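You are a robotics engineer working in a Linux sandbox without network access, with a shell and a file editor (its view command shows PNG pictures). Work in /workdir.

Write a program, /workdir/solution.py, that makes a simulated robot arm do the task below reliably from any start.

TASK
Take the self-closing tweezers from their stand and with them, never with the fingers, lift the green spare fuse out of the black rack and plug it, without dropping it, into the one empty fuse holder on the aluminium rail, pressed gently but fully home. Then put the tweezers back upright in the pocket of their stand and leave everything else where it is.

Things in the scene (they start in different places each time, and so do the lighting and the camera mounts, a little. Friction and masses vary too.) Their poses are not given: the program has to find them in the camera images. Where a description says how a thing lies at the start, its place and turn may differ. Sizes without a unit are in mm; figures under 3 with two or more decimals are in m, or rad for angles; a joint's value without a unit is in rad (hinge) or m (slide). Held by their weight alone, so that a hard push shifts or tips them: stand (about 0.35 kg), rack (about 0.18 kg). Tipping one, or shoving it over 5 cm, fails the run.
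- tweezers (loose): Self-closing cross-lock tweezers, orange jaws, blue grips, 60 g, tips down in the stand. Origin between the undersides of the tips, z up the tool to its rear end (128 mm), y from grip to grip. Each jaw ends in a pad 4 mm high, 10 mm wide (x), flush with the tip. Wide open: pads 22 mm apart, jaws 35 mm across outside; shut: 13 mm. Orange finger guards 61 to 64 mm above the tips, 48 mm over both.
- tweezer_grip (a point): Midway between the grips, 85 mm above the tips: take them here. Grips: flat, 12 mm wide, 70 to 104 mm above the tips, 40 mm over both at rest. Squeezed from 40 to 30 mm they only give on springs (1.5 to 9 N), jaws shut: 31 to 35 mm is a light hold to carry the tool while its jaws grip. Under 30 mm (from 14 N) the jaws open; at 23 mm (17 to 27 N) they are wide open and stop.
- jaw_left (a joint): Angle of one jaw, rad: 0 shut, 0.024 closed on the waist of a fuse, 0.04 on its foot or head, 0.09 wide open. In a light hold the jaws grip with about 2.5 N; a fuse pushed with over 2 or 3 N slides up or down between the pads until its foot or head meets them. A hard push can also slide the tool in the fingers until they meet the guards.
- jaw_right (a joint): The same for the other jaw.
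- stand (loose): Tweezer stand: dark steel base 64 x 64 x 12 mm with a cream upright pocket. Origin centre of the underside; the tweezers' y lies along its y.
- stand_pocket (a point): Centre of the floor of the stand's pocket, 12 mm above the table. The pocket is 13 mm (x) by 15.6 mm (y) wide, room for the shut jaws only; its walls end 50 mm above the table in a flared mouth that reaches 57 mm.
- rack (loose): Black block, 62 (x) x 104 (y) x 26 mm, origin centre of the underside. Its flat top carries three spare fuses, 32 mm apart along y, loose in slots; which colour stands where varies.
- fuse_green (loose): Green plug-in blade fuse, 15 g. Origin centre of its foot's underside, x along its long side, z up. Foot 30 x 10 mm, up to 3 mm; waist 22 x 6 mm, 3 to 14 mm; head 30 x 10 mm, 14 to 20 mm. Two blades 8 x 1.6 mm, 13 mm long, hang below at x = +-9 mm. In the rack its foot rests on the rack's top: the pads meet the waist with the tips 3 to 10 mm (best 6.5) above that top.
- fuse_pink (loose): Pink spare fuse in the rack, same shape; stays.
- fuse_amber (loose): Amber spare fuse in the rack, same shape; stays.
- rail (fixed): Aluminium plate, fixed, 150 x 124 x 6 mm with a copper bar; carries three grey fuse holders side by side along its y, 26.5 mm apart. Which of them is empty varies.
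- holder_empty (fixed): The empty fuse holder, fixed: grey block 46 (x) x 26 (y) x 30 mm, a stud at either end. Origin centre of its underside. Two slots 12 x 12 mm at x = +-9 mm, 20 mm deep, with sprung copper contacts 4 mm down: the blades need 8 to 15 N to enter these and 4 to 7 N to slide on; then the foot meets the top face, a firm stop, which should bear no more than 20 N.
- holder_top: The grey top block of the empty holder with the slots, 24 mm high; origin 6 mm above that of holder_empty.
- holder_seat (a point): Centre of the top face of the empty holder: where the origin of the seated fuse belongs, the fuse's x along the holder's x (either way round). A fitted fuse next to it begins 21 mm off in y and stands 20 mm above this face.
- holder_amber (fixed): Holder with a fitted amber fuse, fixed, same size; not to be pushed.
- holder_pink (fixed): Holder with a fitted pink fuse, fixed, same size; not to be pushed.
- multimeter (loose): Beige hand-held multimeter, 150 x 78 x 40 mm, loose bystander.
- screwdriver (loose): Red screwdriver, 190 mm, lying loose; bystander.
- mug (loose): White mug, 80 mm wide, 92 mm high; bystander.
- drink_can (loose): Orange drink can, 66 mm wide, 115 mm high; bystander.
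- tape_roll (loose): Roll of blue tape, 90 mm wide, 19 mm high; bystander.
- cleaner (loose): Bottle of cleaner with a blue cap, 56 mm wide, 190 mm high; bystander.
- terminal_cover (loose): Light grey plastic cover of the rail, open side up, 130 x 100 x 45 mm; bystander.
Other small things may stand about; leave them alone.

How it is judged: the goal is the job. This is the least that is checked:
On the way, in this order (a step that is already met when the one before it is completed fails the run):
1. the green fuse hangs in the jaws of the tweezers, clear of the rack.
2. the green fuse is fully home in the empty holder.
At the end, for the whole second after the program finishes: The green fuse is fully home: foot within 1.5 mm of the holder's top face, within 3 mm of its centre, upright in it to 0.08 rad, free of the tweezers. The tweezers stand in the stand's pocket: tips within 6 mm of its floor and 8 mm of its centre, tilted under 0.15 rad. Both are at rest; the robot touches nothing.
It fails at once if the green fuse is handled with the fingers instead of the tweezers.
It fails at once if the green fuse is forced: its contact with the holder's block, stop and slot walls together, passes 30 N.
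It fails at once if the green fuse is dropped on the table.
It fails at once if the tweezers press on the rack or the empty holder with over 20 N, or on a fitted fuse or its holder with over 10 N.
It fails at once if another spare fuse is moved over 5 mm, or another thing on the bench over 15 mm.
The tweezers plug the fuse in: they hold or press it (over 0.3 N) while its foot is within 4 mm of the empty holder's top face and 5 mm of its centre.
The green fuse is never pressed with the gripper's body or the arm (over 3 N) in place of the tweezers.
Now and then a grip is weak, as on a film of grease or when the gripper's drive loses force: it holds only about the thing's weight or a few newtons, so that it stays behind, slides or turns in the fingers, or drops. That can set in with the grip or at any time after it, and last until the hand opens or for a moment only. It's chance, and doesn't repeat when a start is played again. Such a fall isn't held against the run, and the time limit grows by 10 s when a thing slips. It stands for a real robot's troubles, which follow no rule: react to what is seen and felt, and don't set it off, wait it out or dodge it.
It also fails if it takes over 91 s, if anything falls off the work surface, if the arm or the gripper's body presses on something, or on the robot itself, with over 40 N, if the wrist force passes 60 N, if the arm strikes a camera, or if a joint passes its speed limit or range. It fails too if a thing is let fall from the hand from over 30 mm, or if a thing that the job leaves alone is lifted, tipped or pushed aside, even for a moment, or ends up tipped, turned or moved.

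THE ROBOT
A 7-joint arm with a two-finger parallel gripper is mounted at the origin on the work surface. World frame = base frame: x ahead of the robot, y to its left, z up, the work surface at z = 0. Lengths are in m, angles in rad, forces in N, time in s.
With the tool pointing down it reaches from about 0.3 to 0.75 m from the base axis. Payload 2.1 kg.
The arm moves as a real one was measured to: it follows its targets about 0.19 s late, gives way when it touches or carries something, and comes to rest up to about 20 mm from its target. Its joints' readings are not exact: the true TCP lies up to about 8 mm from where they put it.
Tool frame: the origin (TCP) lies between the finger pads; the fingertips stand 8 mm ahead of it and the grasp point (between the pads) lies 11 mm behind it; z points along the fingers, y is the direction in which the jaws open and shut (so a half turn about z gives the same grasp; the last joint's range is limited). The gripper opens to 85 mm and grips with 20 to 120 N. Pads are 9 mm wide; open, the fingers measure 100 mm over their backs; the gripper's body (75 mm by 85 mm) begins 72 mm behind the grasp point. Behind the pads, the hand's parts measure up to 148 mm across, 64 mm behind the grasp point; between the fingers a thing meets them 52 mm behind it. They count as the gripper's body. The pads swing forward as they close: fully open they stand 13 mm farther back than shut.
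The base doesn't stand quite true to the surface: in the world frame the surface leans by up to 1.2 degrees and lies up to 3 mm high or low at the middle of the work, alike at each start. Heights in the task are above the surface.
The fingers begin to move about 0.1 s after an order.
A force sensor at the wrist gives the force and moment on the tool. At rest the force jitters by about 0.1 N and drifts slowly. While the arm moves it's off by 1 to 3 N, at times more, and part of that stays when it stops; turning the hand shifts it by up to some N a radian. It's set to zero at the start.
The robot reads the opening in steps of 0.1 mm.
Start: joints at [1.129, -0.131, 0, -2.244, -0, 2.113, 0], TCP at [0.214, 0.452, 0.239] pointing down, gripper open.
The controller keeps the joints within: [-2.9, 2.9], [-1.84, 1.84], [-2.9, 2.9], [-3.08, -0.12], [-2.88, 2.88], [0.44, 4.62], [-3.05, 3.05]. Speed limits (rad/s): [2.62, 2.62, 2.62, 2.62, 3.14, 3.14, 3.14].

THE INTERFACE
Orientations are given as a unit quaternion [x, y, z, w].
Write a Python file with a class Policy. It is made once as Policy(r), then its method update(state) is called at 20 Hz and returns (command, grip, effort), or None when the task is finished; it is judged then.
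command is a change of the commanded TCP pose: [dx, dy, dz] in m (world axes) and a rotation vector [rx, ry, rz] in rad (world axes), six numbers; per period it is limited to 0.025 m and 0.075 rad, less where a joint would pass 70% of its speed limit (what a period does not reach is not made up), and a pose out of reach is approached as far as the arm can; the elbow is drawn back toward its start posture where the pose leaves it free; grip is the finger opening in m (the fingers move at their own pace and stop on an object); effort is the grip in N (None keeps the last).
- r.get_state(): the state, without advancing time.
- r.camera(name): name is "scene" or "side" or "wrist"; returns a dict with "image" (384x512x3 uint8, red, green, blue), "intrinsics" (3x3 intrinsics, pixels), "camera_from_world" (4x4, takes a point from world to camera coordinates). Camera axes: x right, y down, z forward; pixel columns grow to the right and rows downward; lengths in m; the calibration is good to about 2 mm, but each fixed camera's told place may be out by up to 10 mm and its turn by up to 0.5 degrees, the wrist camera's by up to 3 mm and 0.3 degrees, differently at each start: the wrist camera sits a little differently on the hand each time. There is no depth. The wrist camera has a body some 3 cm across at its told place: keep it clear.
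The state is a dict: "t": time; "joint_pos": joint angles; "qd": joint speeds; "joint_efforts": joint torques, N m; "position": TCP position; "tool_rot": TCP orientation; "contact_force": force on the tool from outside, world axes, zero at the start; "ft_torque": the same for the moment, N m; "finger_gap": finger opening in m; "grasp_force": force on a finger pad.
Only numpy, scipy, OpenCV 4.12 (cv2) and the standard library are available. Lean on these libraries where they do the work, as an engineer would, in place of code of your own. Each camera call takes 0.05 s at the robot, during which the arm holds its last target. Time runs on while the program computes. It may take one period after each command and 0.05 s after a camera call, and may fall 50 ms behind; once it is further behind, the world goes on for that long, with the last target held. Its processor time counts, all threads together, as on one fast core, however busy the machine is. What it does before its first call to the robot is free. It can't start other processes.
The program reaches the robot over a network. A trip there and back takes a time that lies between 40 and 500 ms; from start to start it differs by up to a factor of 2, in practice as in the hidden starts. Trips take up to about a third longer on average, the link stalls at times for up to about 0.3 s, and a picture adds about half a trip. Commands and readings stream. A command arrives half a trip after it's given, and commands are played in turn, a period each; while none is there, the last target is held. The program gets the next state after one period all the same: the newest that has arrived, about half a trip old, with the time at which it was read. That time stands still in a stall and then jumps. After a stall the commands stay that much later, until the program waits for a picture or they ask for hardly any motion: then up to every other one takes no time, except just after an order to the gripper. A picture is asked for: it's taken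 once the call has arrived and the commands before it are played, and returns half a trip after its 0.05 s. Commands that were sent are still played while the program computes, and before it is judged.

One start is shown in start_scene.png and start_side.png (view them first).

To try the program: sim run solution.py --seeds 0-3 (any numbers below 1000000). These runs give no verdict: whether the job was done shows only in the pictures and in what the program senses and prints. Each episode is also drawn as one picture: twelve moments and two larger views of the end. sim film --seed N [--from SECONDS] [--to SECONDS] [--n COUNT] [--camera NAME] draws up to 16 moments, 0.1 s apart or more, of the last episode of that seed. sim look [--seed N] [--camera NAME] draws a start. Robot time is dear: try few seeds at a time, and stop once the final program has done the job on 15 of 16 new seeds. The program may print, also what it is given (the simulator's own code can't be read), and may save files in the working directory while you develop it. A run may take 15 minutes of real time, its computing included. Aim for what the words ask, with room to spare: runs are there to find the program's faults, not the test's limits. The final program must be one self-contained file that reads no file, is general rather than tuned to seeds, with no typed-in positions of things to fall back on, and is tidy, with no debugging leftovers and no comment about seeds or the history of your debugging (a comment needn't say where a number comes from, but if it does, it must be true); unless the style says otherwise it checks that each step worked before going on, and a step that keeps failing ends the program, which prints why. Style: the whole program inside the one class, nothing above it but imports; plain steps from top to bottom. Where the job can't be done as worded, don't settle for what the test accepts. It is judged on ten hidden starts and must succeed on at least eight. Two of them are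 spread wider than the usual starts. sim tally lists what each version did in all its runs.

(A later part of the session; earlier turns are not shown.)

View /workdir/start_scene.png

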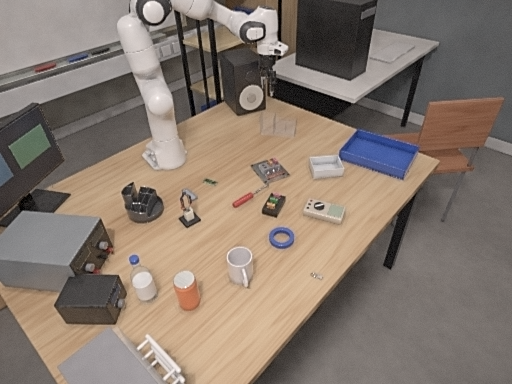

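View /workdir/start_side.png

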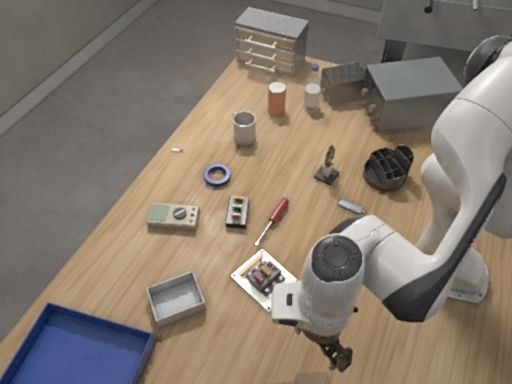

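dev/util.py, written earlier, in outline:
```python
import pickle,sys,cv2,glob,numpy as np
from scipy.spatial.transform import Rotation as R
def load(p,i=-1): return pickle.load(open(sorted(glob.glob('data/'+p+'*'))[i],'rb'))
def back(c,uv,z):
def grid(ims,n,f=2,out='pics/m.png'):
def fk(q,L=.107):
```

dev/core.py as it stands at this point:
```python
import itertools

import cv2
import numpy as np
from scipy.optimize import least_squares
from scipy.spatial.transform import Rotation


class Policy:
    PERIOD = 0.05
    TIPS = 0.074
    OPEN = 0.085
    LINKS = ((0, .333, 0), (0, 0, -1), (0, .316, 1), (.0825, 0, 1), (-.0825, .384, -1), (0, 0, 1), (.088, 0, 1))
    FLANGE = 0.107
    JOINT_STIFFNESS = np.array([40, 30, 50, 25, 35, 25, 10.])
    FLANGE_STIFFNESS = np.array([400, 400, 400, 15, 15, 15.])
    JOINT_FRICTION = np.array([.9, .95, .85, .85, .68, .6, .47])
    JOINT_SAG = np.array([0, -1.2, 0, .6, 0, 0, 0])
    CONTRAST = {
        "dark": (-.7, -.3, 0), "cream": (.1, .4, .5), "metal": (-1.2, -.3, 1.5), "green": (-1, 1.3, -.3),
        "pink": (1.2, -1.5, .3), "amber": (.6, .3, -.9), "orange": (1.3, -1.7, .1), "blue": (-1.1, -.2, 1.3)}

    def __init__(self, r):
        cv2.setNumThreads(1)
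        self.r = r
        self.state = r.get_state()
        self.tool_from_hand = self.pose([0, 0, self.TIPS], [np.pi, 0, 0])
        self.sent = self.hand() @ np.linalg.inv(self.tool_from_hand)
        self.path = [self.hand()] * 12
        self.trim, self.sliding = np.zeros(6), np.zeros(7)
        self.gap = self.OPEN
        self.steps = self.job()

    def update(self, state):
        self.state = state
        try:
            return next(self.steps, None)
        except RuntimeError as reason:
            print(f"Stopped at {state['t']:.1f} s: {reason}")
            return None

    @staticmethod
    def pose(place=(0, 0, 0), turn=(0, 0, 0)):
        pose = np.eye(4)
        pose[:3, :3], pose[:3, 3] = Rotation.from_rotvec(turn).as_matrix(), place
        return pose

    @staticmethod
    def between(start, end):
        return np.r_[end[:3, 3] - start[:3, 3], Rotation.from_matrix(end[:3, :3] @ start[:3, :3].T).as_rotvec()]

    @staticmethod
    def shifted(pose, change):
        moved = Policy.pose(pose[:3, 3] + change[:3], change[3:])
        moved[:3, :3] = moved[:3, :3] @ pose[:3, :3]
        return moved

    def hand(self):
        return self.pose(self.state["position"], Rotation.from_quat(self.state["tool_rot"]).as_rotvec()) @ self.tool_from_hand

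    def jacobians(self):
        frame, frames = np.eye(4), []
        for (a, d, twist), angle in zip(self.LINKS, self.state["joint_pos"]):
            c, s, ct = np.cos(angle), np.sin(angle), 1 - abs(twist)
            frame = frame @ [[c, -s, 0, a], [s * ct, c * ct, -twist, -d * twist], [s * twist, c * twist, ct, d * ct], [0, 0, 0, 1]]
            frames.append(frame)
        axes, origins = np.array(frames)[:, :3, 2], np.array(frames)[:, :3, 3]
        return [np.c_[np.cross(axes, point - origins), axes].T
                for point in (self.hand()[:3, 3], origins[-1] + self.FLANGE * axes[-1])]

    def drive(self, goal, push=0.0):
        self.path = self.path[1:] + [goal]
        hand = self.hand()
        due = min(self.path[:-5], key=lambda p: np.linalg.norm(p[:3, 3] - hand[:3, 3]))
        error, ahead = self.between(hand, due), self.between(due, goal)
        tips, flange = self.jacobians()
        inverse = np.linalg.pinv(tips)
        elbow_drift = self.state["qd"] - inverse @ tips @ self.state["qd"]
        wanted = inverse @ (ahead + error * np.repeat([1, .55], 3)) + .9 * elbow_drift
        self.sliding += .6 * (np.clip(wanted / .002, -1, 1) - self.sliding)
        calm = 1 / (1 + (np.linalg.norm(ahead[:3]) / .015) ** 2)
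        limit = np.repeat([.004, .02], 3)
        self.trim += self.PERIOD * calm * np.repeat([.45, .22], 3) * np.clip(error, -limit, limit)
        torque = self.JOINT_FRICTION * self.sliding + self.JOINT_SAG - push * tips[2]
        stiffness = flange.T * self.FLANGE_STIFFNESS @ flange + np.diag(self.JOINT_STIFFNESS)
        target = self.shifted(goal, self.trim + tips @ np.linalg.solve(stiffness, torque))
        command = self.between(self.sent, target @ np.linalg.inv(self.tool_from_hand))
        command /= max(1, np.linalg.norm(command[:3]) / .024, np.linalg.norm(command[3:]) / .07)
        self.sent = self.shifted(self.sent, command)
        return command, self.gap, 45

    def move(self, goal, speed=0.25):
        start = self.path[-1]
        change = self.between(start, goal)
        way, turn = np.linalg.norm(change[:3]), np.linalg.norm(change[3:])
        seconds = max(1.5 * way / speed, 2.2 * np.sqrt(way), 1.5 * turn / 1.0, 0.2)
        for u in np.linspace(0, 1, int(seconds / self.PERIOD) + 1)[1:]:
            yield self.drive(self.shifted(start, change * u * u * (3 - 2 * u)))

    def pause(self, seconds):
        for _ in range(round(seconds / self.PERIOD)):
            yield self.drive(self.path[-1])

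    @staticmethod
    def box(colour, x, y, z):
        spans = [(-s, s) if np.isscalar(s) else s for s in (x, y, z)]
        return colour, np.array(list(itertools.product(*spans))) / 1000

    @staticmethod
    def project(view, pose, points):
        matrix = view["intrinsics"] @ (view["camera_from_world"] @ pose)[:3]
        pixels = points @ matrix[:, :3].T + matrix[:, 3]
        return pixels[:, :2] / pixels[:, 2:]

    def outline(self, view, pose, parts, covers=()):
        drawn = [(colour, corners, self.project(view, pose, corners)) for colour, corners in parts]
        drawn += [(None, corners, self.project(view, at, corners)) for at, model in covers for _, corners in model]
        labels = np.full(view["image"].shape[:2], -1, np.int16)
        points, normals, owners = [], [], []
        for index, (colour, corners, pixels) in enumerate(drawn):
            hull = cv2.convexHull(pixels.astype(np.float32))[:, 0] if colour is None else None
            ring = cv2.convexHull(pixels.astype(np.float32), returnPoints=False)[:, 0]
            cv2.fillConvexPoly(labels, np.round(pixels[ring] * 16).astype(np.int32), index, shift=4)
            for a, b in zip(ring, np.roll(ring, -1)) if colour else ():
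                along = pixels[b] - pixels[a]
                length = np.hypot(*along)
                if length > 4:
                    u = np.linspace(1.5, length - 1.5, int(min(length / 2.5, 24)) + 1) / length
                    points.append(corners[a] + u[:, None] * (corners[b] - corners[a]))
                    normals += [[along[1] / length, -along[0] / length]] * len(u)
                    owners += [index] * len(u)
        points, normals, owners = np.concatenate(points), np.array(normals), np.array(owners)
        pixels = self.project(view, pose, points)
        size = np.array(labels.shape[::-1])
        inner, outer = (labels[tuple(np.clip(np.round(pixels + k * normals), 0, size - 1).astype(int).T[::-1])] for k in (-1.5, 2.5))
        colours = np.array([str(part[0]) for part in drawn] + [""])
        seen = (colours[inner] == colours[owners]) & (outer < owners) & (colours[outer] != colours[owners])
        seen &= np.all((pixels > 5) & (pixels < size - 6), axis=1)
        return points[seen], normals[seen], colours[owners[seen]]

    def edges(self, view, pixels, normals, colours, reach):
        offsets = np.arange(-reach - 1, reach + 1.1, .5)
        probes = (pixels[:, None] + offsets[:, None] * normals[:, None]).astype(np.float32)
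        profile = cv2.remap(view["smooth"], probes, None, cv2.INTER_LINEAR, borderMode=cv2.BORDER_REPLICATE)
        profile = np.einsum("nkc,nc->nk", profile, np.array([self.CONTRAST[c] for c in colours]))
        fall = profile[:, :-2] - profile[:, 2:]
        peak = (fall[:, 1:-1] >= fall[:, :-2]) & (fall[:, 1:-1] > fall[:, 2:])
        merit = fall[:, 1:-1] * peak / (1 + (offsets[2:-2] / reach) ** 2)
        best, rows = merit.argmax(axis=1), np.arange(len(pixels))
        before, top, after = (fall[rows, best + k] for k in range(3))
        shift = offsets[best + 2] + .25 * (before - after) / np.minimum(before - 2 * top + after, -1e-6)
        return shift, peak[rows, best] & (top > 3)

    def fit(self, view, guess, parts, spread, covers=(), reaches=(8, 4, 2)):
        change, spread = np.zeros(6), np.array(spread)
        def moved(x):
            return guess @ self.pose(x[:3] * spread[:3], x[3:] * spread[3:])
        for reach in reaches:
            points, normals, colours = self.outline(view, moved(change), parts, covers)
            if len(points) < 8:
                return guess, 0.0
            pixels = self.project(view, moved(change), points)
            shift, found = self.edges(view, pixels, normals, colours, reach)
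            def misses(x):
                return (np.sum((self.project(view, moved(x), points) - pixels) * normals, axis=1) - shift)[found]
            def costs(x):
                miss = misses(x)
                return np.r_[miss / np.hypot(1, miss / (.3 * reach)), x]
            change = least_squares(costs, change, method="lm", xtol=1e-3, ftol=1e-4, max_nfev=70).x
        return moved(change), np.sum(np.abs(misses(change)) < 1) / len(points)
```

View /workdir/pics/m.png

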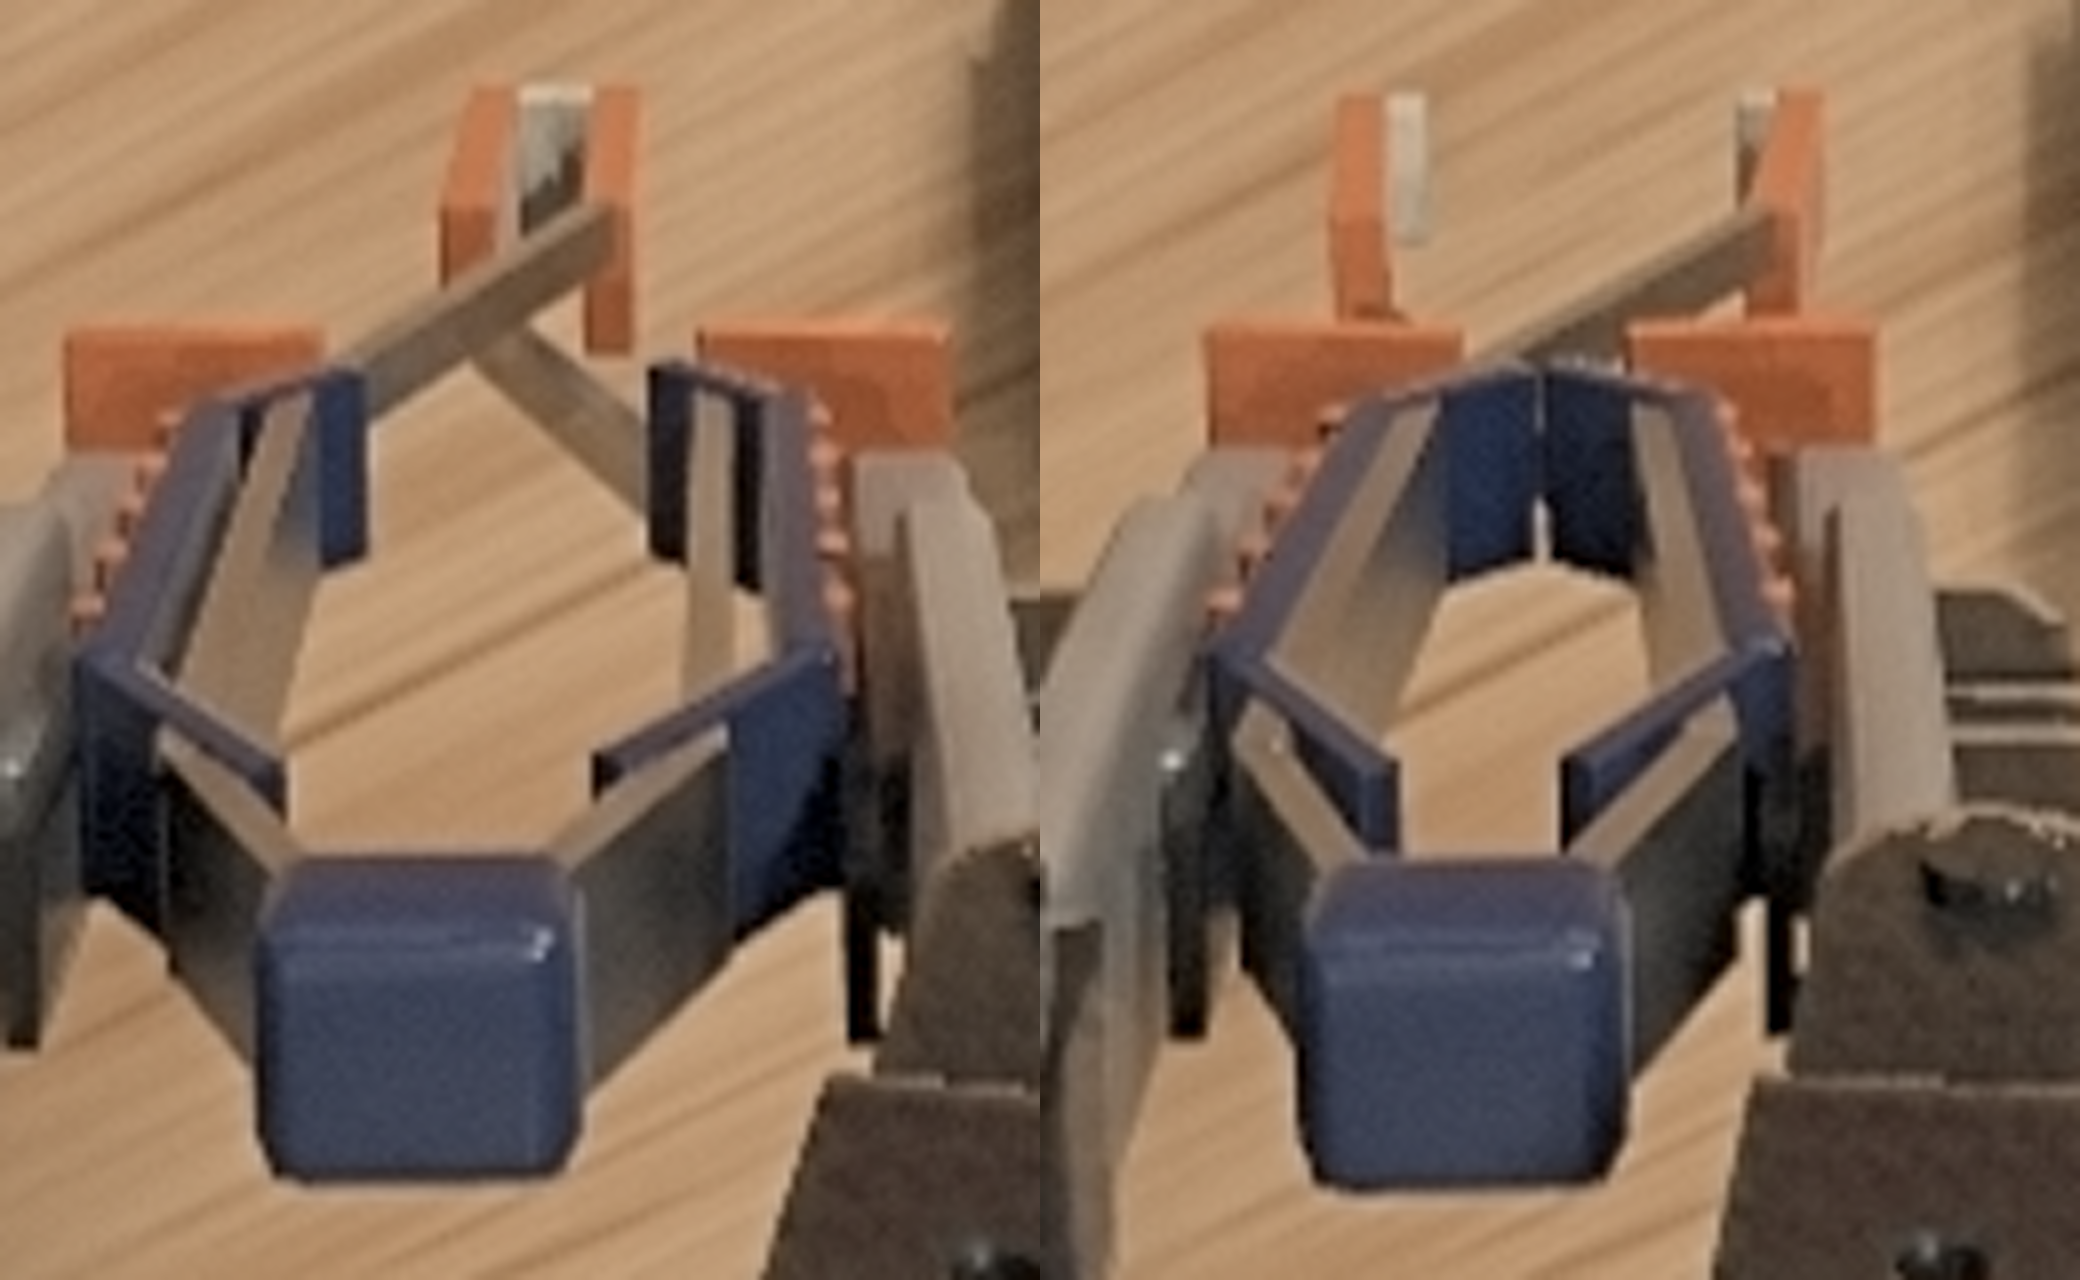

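```bash
cd /workdir; cat > dev/geo.py <<'E'
import sys;sys.path.insert(0,'dev')
from util import *
import itertools
from core import Policy
from scipy.optimize import least_squares
P=Policy.__new__(Policy); box=P.box; pose=P.pose
TH=pose([0,0,.074],[np.pi,0,0])
def hull(c,*bs): return c,np.concatenate([box(c,*b)[1] for b in bs])
def mir(ps): return [q for c,v in ps for q in ((c,v),(c,v*[1,-1,1]))]
def at(ps,*o): return [(c,v+np.array(o)/1e3) for c,v in ps]
G=dict(w0=3.5,w1=5,t0=6,t1=6,bz0=1,bz1=11,px=10.5,py=14,fx=11,fy=15.3,gx=7,gi=10,cx=5.6,cy=5.6,cz0=120,cz1=127.5,jz=35,sy=10.5,sz=116,
 rz1=25.5,rz0=.5,fw=5,fl=15,fz=19.7,scx=68,scy=55,scr=3.8,scz=8,bx0=52.5,bx1=63.5,by=46.5,bz=16,tx0=26,tx1=40,ty=6.8,tz=16,stx=33.5,cox0=4.3,cox1=13.7,coy=4.4,coz=24,seat=30)
def fingers(g): return mir([hull('dark',(g['w0'],(42.7,42.7+g['t0']),(79,79)),(g['w1'],(42.7,42.7+g['t1']),(115,115)))])+mir([hull(None,((-7,0),(46,58),(92,92)),((-12,0),(44,62),(125,125))),box(None,9,(40,62),(112,125))])
def stand(g): return [box('dark',32,32,(g['bz0'],g['bz1'])),box('cream',g['px'],g['py'],(12,50)),box('cream',g['fx']-2,g['fy'],(55,57)),box('cream',g['fx'],g['fy']-2,(55,57))]
def tweezers(g,a=0,grip=20):
    def swing(p): c,v=p; return c,v+np.outer(.122-v[:,2],[0,a,0])
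    def back_(p): c,v=p; return c,v-np.outer(.122-v[:,2],[0,a,0])
    return mir([swing(box('orange',5,(3,6.5),(0,g['jz'])))])+[hull(None,(5,6,(g['jz'],g['jz'])),(5,11,(58,58)))]+mir([back_(box('orange',g['gx'],(g['gi'],24),(61,64))),hull(None,(6.5,(grip-11,grip),(66,66)),(6.5,(grip-9,grip+1),(104,104)),(6,(3,10),(118,118)))])+[box('blue',g['cx'],g['cy'],(g['cz0'],g['cz1']))]
def fuse(g,c): return [box(c,g['fl'],g['fw'],(0,3)),box(c,11,3,(3,14)),box(c,g['fl'],g['fw'],(14,g['fz']))]
def rack(g,o): return [box('dark',31,52,(g['rz0'],g['rz1']))]+[p for i,c in enumerate(o) for p in at(fuse(g,c),0,32*(i-1),26)]
def disc(c,r,z): a=np.arange(6)*np.pi/3; return c,np.c_[r*np.cos(a),r*np.sin(a),a*0+z]/1e3
def rail(g,o):
    ps=[box('metal',75,62,(0,6))]
    for sx in (-1,1):
        for sy in (-1,1): ps+=at([disc('dark',g['scr'],g['scz'])],sx*g['scx'],sy*g['scy'],0)
    ps+=[box('orange',(g['bx0'],g['bx1']),g['by'],(g['bz']-3,g['bz']))]
    for i in range(3):
        for s in (-1,1): ps+=at([box('orange',(s*g['tx0'],s*g['tx1']),g['ty'],(g['tz'],g['tz'])),box(None,(s*g['stx']-4,s*g['stx']+4),4,(g['tz'],g['tz']+6))],0,26.5*(i-1),0)
    ps+=[box(None,23,39.5,(6,g['seat']))]
    for i,c in enumerate(o):
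        if c is None: ps+=at([box('orange',(s*g['cox0'],s*g['cox1']),g['coy'],(g['coz'],g['coz'])) for s in (-1,1)],0,26.5*(i-1),0)
    for i,c in enumerate(o):
        if c: ps+=at(fuse(g,c),0,26.5*(i-1),g['seat'])
    return ps
def hand_cover(gap):
    h=gap*500
    return mir([hull(None,(6,(h-1,h+9),(66+(gap>.06)*11,)*2),(16,(h-3,h+30),(115,115))),box(None,(-20,20),(h*.6,75),(110,150))])+[box(None,25,40,(136,160))]
def view(c): return dict(c,smooth=cv2.GaussianBlur(c['image'].astype(np.float32),(0,0),.7))
MT=pose([-.0666,-.0132,-.1637],R.from_euler('xyz',[-.2409,.0006,-1.571]).as_rotvec())
def handof(v): return np.linalg.inv(MT@v['camera_from_world'])@TH
def draw(v,T,parts,covers=(),f=4,crop=None):
    im=cv2.resize(v['image'],None,fx=f,fy=f,interpolation=cv2.INTER_CUBIC)
    pts,n,c=P.outline(v,T,parts,covers); px=P.project(v,T,pts); sh,ok=P.edges(v,px,n,c,2)
    for p,s,o in zip(px,sh,ok): cv2.circle(im,tuple(np.round((p+.5)*f-.5).astype(int)),2,(0,255,0) if o and abs(s)<.5 else (255,255,0) if o and abs(s)<1 else (255,0,0),-1)
    if crop:
        m=np.clip((px.min(0)+px.max(0))/2-crop/2,0,[512-crop,384-crop]).astype(int)*f; im=im[m[1]:m[1]+crop*f,m[0]:m[0]+crop*f]
    return im
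def bundle(items,names,g,rounds=4):
    """items: [view, pose, model(g), spread, covers]"""
    g=dict(g);g0=dict(g);prior=[it[1] for it in items]
    for r in range(rounds):
        H=np.eye(len(names))*.3;b=np.array([.3*(g0[n]-g[n]) for n in names]);sc=[]
        for it,T0 in zip(items,prior):
            v,T,m,sp,cov=it; T,s=P.fit(v,T0 if r==0 else T,m(g),sp,cov,(8,4,2) if r==0 else (3,2)); it[1]=T; sc.append(s)
            parts=m(g); pts,nr,col=P.outline(v,T,parts,cov); px=P.project(v,T,pts); sh,ok=P.edges(v,px,nr,col,2)
            V=np.concatenate([p[1] for p in parts]); own=np.concatenate([[i]*len(p[1]) for i,p in enumerate(parts)])
            pr=np.array([(a,b_) for i,p in enumerate(parts) if p[0] for a,b_ in itertools.combinations(np.flatnonzero(own==i),2)])
            A=V[pr[:,0]];D=V[pr[:,1]]-A; u=np.clip(np.einsum('npk,pk->np',pts[:,None]-A,D)/np.maximum((D*D).sum(1),1e-14),0,1)
            k=np.linalg.norm(A+u[...,None]*D-pts[:,None],axis=2).argmin(1); u=u[np.arange(len(k)),k][:,None]
            def f(gg,TT): W=np.concatenate([p[1] for p in m(gg)]); return ((P.project(v,TT,W[pr[k,0]]*(1-u)+W[pr[k,1]]*u)-px)*nr).sum(1)
            Jg=np.array([f({**g,n:g[n]+.01},T)/.01 for n in names]).T
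            Jp=np.array([f(g,T@pose(*(np.eye(6)[i]*sp[i]*.01).reshape(2,3)))/.01 for i in range(6)]).T
            w=ok/(1+(sh/.7)**2)**2
            Hp=np.linalg.inv(Jp.T*w@Jp+np.eye(6)); C=Jg.T*w@Jp
            d=np.linalg.inv(T0)@T; x=np.r_[d[:3,3],R.from_matrix(d[:3,:3]).as_rotvec()]/sp
            H+=Jg.T*w@Jg-C@Hp@C.T; b+=Jg.T@(w*sh)-C@Hp@(Jp.T@(w*sh)-x)
        d=np.linalg.solve(H,b)
        for n,x in zip(names,d): g[n]+=x
    print({n:(round(float(g[n]),2),round(float(s),2)) for n,s in zip(names,np.sqrt(np.diag(np.linalg.inv(H)))*.5)},np.round(sc,2))
    return g
E
cat > dev/g1.py <<'E'
from geo import *
items=[]
for k,i in [('p4',0)]+[('p3',i) for i in range(8)]:
    v=view(load(k,i)[1][0][1]); items.append([v,handof(v)@pose([0,0,.079]),lambda g:at(fingers(g),0,0,-79),[.002]*3+[.003]*3,()])
g=bundle(items,['w0','w1','t0','t1'],G)
X=np.array([P.between(np.eye(4),np.linalg.inv(handof(it[0])@pose([0,0,.079]))@it[1])*1e3 for it in items]);print(X.round(1),X.mean(0))
grid([draw(it[0],it[1],it[2](g))[880:1400,100:1700] for it in items[:4]],1,1)
E
python3 dev/g1.py
```

View /workdir/pics/m.png

```text
{'w0': (4.06, 0.03), 'w1': (4.06, 0.1), 't0': (6.65, 0.07), 't1': (6.49, 0.64)} [1.   1.   0.84 0.92 0.97 1.   0.97 0.97 0.98]
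[[ 1.7  1.   2.5 -0.8  0.   2.6]
 [ 0.1  0.4  2.6 -2.7  0.3  2.8]
 [-0.9  0.3  7.5 -0.8 -0.8  2.2]
 [-0.1  0.2 -1.  -2.6  0.3  2.9]
 [ 2.5  0.8  0.7  0.4  0.4 -1.6]
 [-1.9  0.9  0.1  1.5  0.3 -2.5]
 [ 0.4  1.   3.6  0.1  0.2  1.2]
 [ 0.4 -0.4  2.2 -1.5  0.6  2.7]
 [ 1.2 -0.8  1.6  0.5  0.7 -0.8]] [ 0.3764  0.3627  2.1728 -0.6545  0.2186  1.0596]
```

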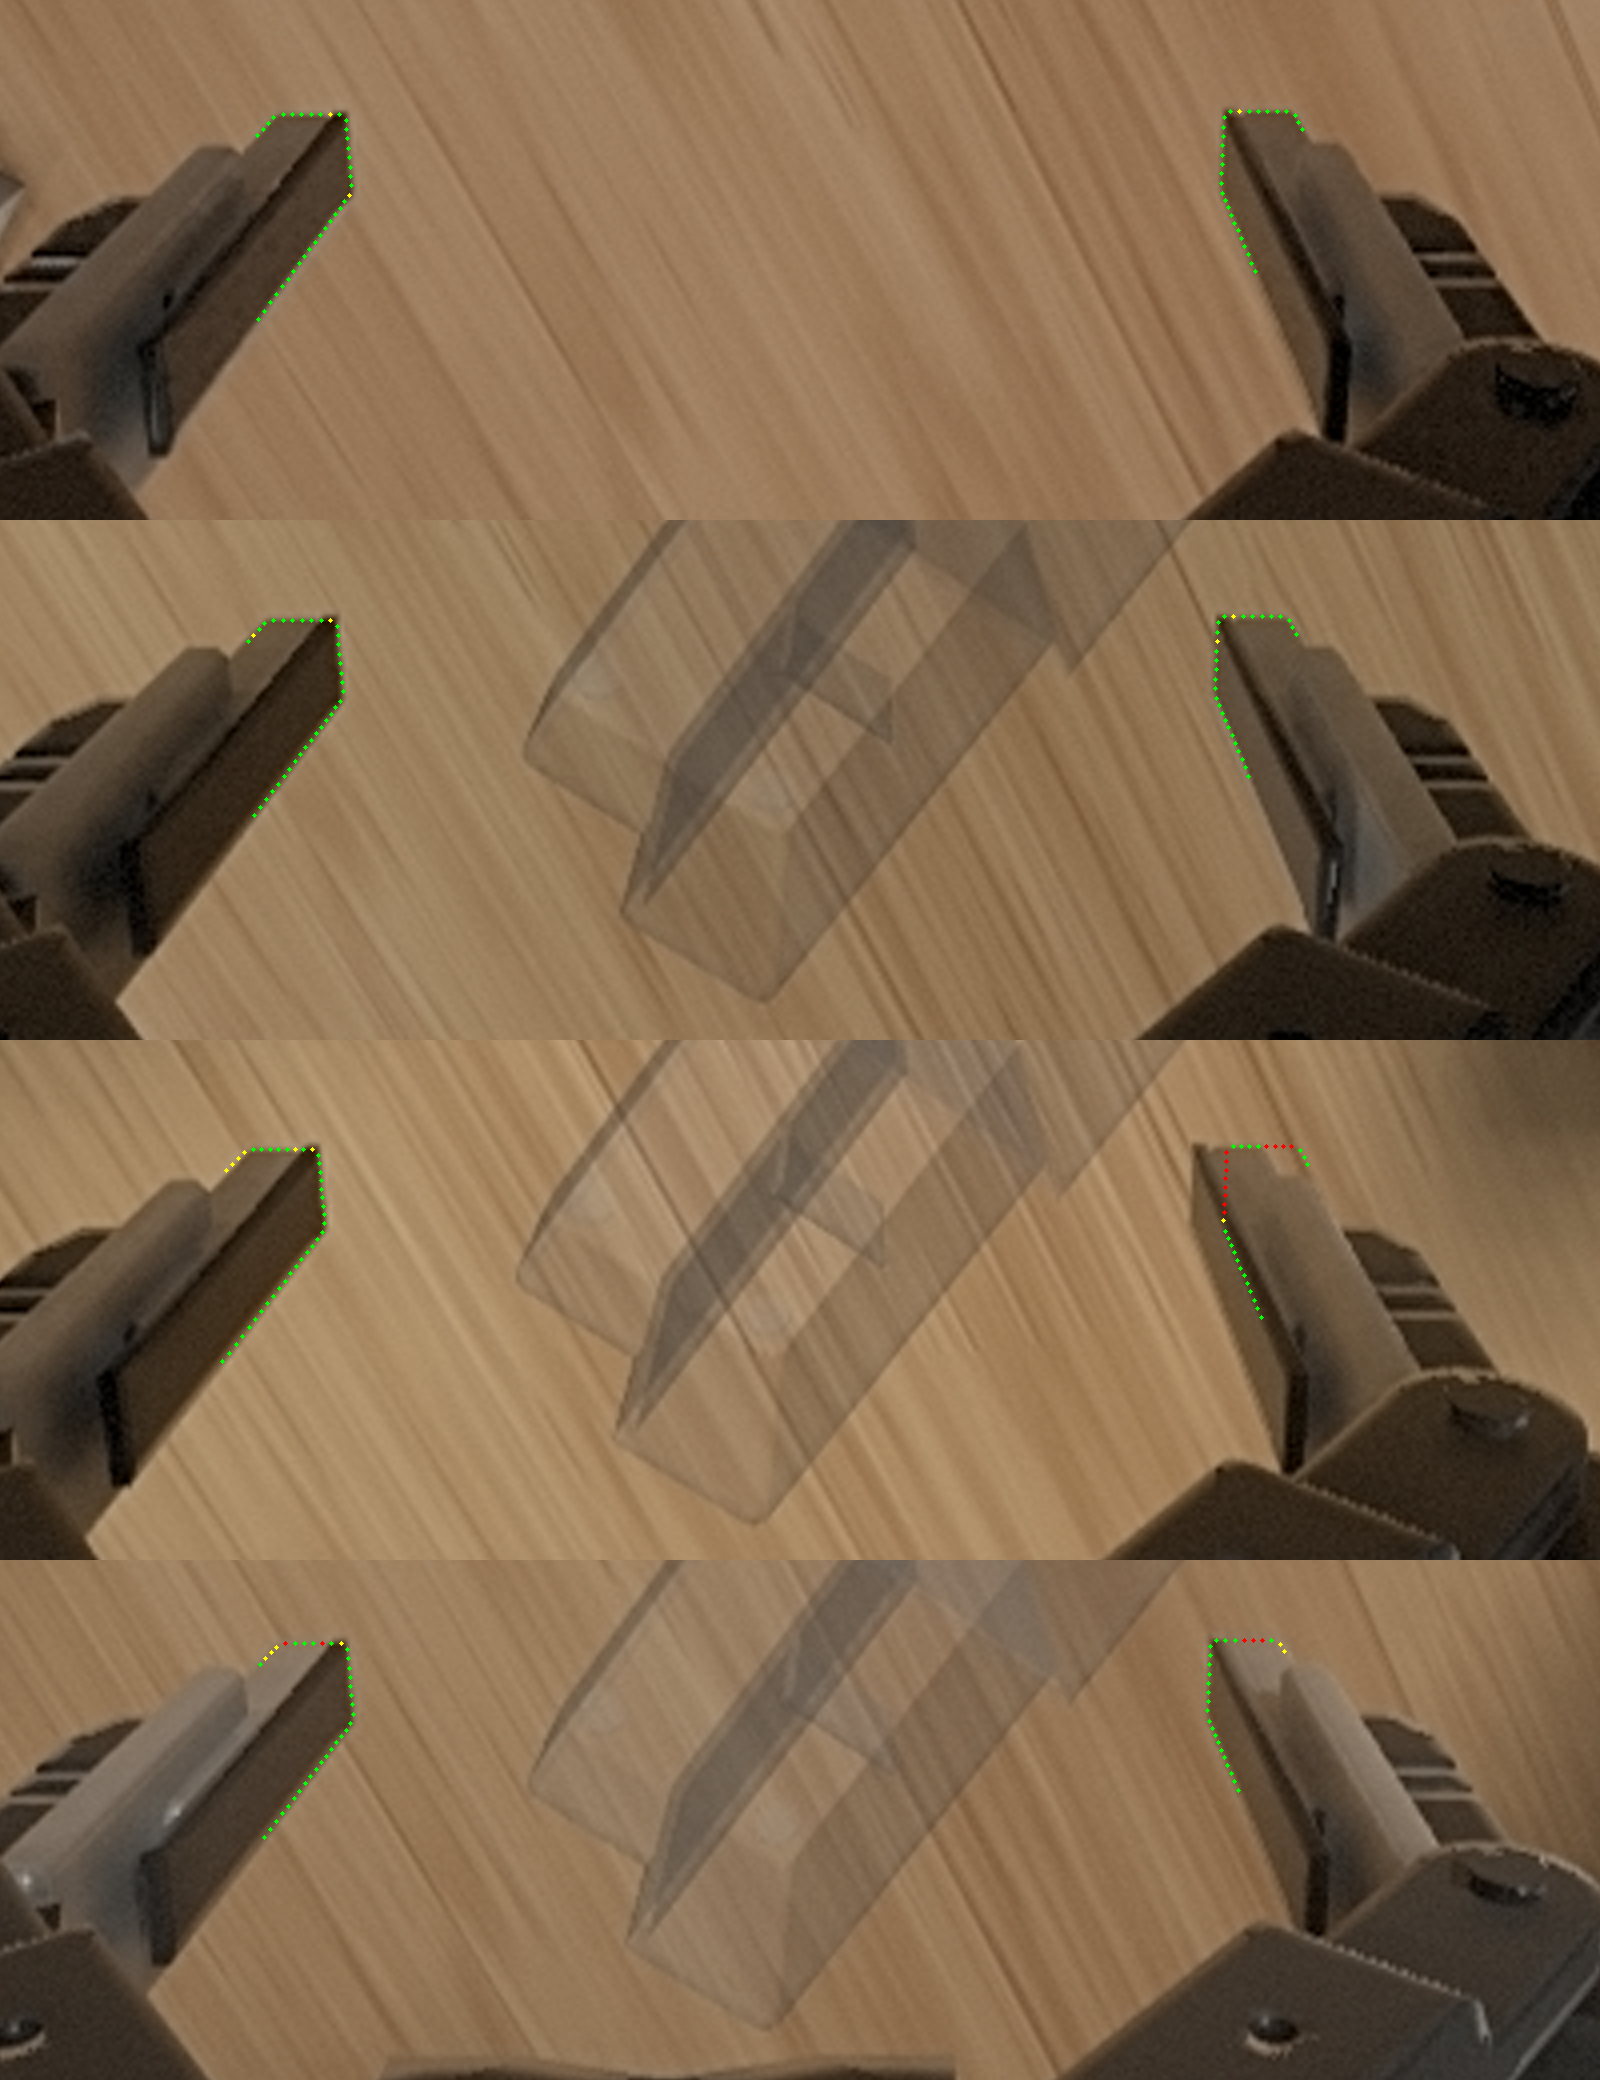

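```bash
cd /workdir; python3 - <<'E'
s=open('dev/core.py').read()
a=s.index("    def edges(")
s=s[:a]+'''    def falls(self, view, pixels, normals, colours, reach):
        """How sharply each part's colour falls off across its outline, in half-pixel steps within reach."""
        offsets = np.arange(-reach - .5, reach + .6, .5)
        probes = (pixels[:, None] + offsets[:, None] * normals[:, None]).astype(np.float32)
        profile = cv2.remap(view["smooth"], probes, None, cv2.INTER_LINEAR, borderMode=cv2.BORDER_REPLICATE)
        profile = np.einsum("nkc,nc->nk", profile, np.array([self.CONTRAST[c] for c in colours]))
        return profile[:, :-2] - profile[:, 2:]

    def edges(self, view, pixels, normals, colours, reach):
        fall = self.falls(view, pixels, normals, colours, reach + .5)
        offsets = np.arange(-reach, reach + .1, .5)
        peak = (fall[:, 1:-1] >= fall[:, :-2]) & (fall[:, 1:-1] > fall[:, 2:])
        best = np.argmax(fall[:, 1:-1] * peak / (1 + (offsets / reach) ** 2), axis=1)
        rows = np.arange(len(pixels))
        before, top, after = (fall[rows, best + k] for k in range(3))
        shift = offsets[best] + .25 * (before - after) / np.minimum(before - 2 * top + after, -1e-6)
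        return shift, peak[rows, best] & (top > 3)

    def fit(self, view, guess, parts, spread, covers=(), search=10):
        change, spread = np.zeros(6), np.array(spread)

        def moved(x):
            return guess @ self.pose(x[:3] * spread[:3], x[3:] * spread[3:])

        for reach in (4, 3, 2):
            points, normals, colours = self.outline(view, moved(change), parts, covers)
            if len(points) < 12:
                return guess, 0.0
            pixels = self.project(view, moved(change), points)
            if reach == 4:
                shifts = np.array([d for d in np.ndindex(2 * search + 1, 2 * search + 1)]) - search
                shifts = shifts[np.hypot(*shifts.T) <= search]
                votes = np.sqrt(np.clip(self.falls(view, pixels, normals, colours, search), 0, 15))
                votes = np.take_along_axis(votes, np.round(2 * (normals @ shifts.T + search)).astype(int), 1)
                pixels = pixels + shifts[votes.sum(axis=0).argmax()]
            shift, found = self.edges(view, pixels, normals, colours, reach)

            def misses(x):
                return (np.sum((self.project(view, moved(x), points) - pixels) * normals, axis=1) - shift)[found]

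            def costs(x):
                miss = misses(x)
                return np.r_[miss / (1 + (miss / (.3 * reach)) ** 2) ** (.25 if reach == 4 else .5), x]

            change = least_squares(costs, change, method="lm", xtol=1e-3, ftol=1e-4, max_nfev=70).x
        return moved(change), np.sum(np.abs(misses(change)) < 1) / len(points)
'''
open('dev/core.py','w').write(s)
s=open('dev/geo.py').read()
s=s.replace("(8,4,2) if r==0 else (3,2)","12 if r==0 else 1").replace("w0=3.5,w1=5,t0=6,t1=6","w0=4.06,w1=4.06,t0=6.6,t1=6.6")
open('dev/geo.py','w').write(s)
E
python3 dev/g1.py
cat > dev/g2.py <<'E'
from geo import *
def V(k,i,j=-1):
    v=view(load(k,j)[1][i][1]); 
    v['camera_from_world']=v['camera_from_world']@handof(v)@pose([.0017,.001,.0015])@np.linalg.inv(handof(v)) if k!='p3' else v['camera_from_world']
    v['h']=handof(view(load(k,j)[1][i][1])); v['gap']=load(k,j)[1][i][2]['finger_gap']; return v
Y=lambda x,y,z,a:pose([x,y,z],[0,0,np.radians(a)])
SP=[.005]*3+[.015,.015,.05]
def cov(v,held=False): return ([(v['h'],tweezers(G,0,16))] if held else [])+[(v['h'],hand_cover(v['gap']))]
ST=Y(.481,-.1687,0,-32.9)
items=[[v,ST,lambda g:stand(g)+at(tweezers(g)[2:],0,0,12),SP,cov(v)] for v in [V('p2',i) for i in (5,6,7,8)]+[V('p4',i) for i in (1,2,3)]+[V('p1',5)]]
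items+=[[v,ST,stand,SP,cov(v,1)] for v in [V('p4',i) for i in (5,12)]]
items+=[[v,v['h'],tweezers,[.004,.001,.004,.01,.05,.01],cov(v)] for v in [V('p4',i) for i in (5,6,12)]]
g=bundle(items,'bz0 bz1 px py fx fy gx gi cx cy cz0 cz1 jz'.split(),G)
for it in items: print((P.between(it[0]['h'] if it[2] is tweezers else ST,it[1])*1e3).round(1))
grid([draw(it[0],it[1],it[2](g),it[4],3,200) for it in [items[i] for i in (1,2,6,8,9,11)]],3,1)
RK=Y(.627,-.0212,0,-28)
items=[[v,RK,lambda g:rack(g,['green','amber','pink']),SP,cov(v)] for v in [V('p2',i) for i in (3,4)]+[V('p1',4)]]
items+=[[v,RK,lambda g:rack(g,['green','amber','pink']),SP,cov(v,1)] for v in [V('p4',i) for i in (10,)]]
g=bundle(items,'rz0 rz1 fw fl fz'.split(),g)
for it in items: print((P.between(RK,it[1])*1e3).round(1))
I=[draw(it[0],it[1],it[2](g),it[4],3,260) for it in items[1::2]]
RL=Y(.4223,.3285,0,11.1)
items=[[v,RL,lambda g:rail(g,['amber','pink',None]),SP,cov(v)] for v in [V('p2',i) for i in (1,2)]+[V('p1',3)]]
items+=[[v,RL,lambda g:rail(g,['amber','pink',None]),SP,cov(v,1)] for v in [V('p4',i) for i in (11,)]]
g=bundle(items,'scx scy scr scz bx0 bx1 by bz tx0 tx1 ty tz cox0 cox1 coy coz seat'.split(),g)
for it in items: print((P.between(RL,it[1])*1e3).round(1))
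grid(I+[draw(it[0],it[1],it[2](g),it[4],3,260) for it in items[::3]],2,1,'pics/m2.png')
E
python3 dev/g2.py
```

View /workdir/pics/m.png

View /workdir/pics/m2.png

```text
{'w0': (4.11, 0.03), 'w1': (4.03, 0.1), 't0': (6.67, 0.07), 't1': (6.95, 0.64)} [1.   1.   1.   0.89 1.   1.   0.98 0.98 1.  ]
[[ 1.8  1.   2.5 -0.3 -1.   2.8]
 [ 0.2  0.4  2.7 -3.8  0.8  1.9]
 [ 1.7 -1.9  1.5 -1.3  0.8  2.3]
 [-0.1  0.2 -1.  -3.2  0.5  3. ]
 [ 2.5  0.8  0.8  0.7 -0.5 -1.8]
 [-1.9  0.9  0.1  2.5 -0.7 -2.5]
 [ 0.5  1.   3.6  0.6 -0.8  1.3]
 [ 0.4 -0.4  2.3 -2.3  1.   2.1]
 [ 1.2 -0.8  1.6  0.6  0.8 -1.5]] [ 0.6725  0.1262  1.5747 -0.7495  0.0967  0.8448]
{'bz0': (0.86, 0.29), 'bz1': (8.98, 0.3), 'px': (9.59, 0.08), 'py': (14.2, 0.04), 'fx': (11.77, 0.18), 'fy': (15.25, 0.04), 'gx': (6.61, 0.09), 'gi': (10.34, 0.1), 'cx': (4.49, 0.11), 'cy': (5.69, 0.03), 'cz0': (119.39, 0.54), 'cz1': (127.99, 0.51), 'jz': (35.0, 0.91)} [0.85 0.7  0.85 0.87 0.85 0.78 0.78 0.79 0.82 0.72 0.75 0.79 0.81]
[-5.1 -2.2 -4.4  2.7 18.7 -1.4]
[-5.1 -1.3 -4.4  9.1 27.3 -2.7]
[  2.   -0.1  -3.  -11.   -5.6  -1.5]
[-4.5 -2.  -3.8 -1.4 15.7 -1. ]
[-4.9 -2.2 -3.9  1.1 18.3 -3.1]
[ -1.   -3.8  -4.2 -14.4  -8.1   3.2]
[-4.1 -0.6 -3.5  6.8 22.7 -2.5]
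[  0.1  -4.4  -4.9 -19.8  -5.7  -2.1]
[-1.1 -3.7 -3.8 -0.9 18.9 -0.1]
[-1.  -3.4 -3.6 -9.4  5.   2. ]
[-0.4 -0.4 -3.5 -7.5 -6.4  6.5]
[ -0.4  -0.7  -4.  -10.4  -7.6  -8.3]
[ -0.4  -1.4  -3.9 -19.3  -2.9  -4.5]
Traceback (most recent call last):
  File "/workdir/dev/g2.py", line 19, in <module>
    g=bundle(items,'rz0 rz1 fw fl fz'.split(),g)
  File "/workdir/dev/geo.py", line 55, in bundle
    parts=m(g); pts,nr,col=P.outline(v,T,parts,cov); px=P.project(v,T,pts); sh,ok=P.edges(v,px,nr,col,2)
                                                                                  ~~~~~~~^^^^^^^^^^^^^^^
  File "/workdir/dev/core.py", line 150, in edges
    fall = self.falls(view, pixels, normals, colours, reach + .5)
  File "/workdir/dev/core.py", line 145, in falls
    profile = cv2.remap(view["smooth"], probes, None, cv2.INTER_LINEAR, borderMode=cv2.BORDER_REPLICATE)
cv2.error: OpenCV(4.12.0) /io/opencv/modules/imgproc/src/imgwarp.cpp:1703: error: (-215:Assertion failed) !_map1.empty() in function 'remap'
```

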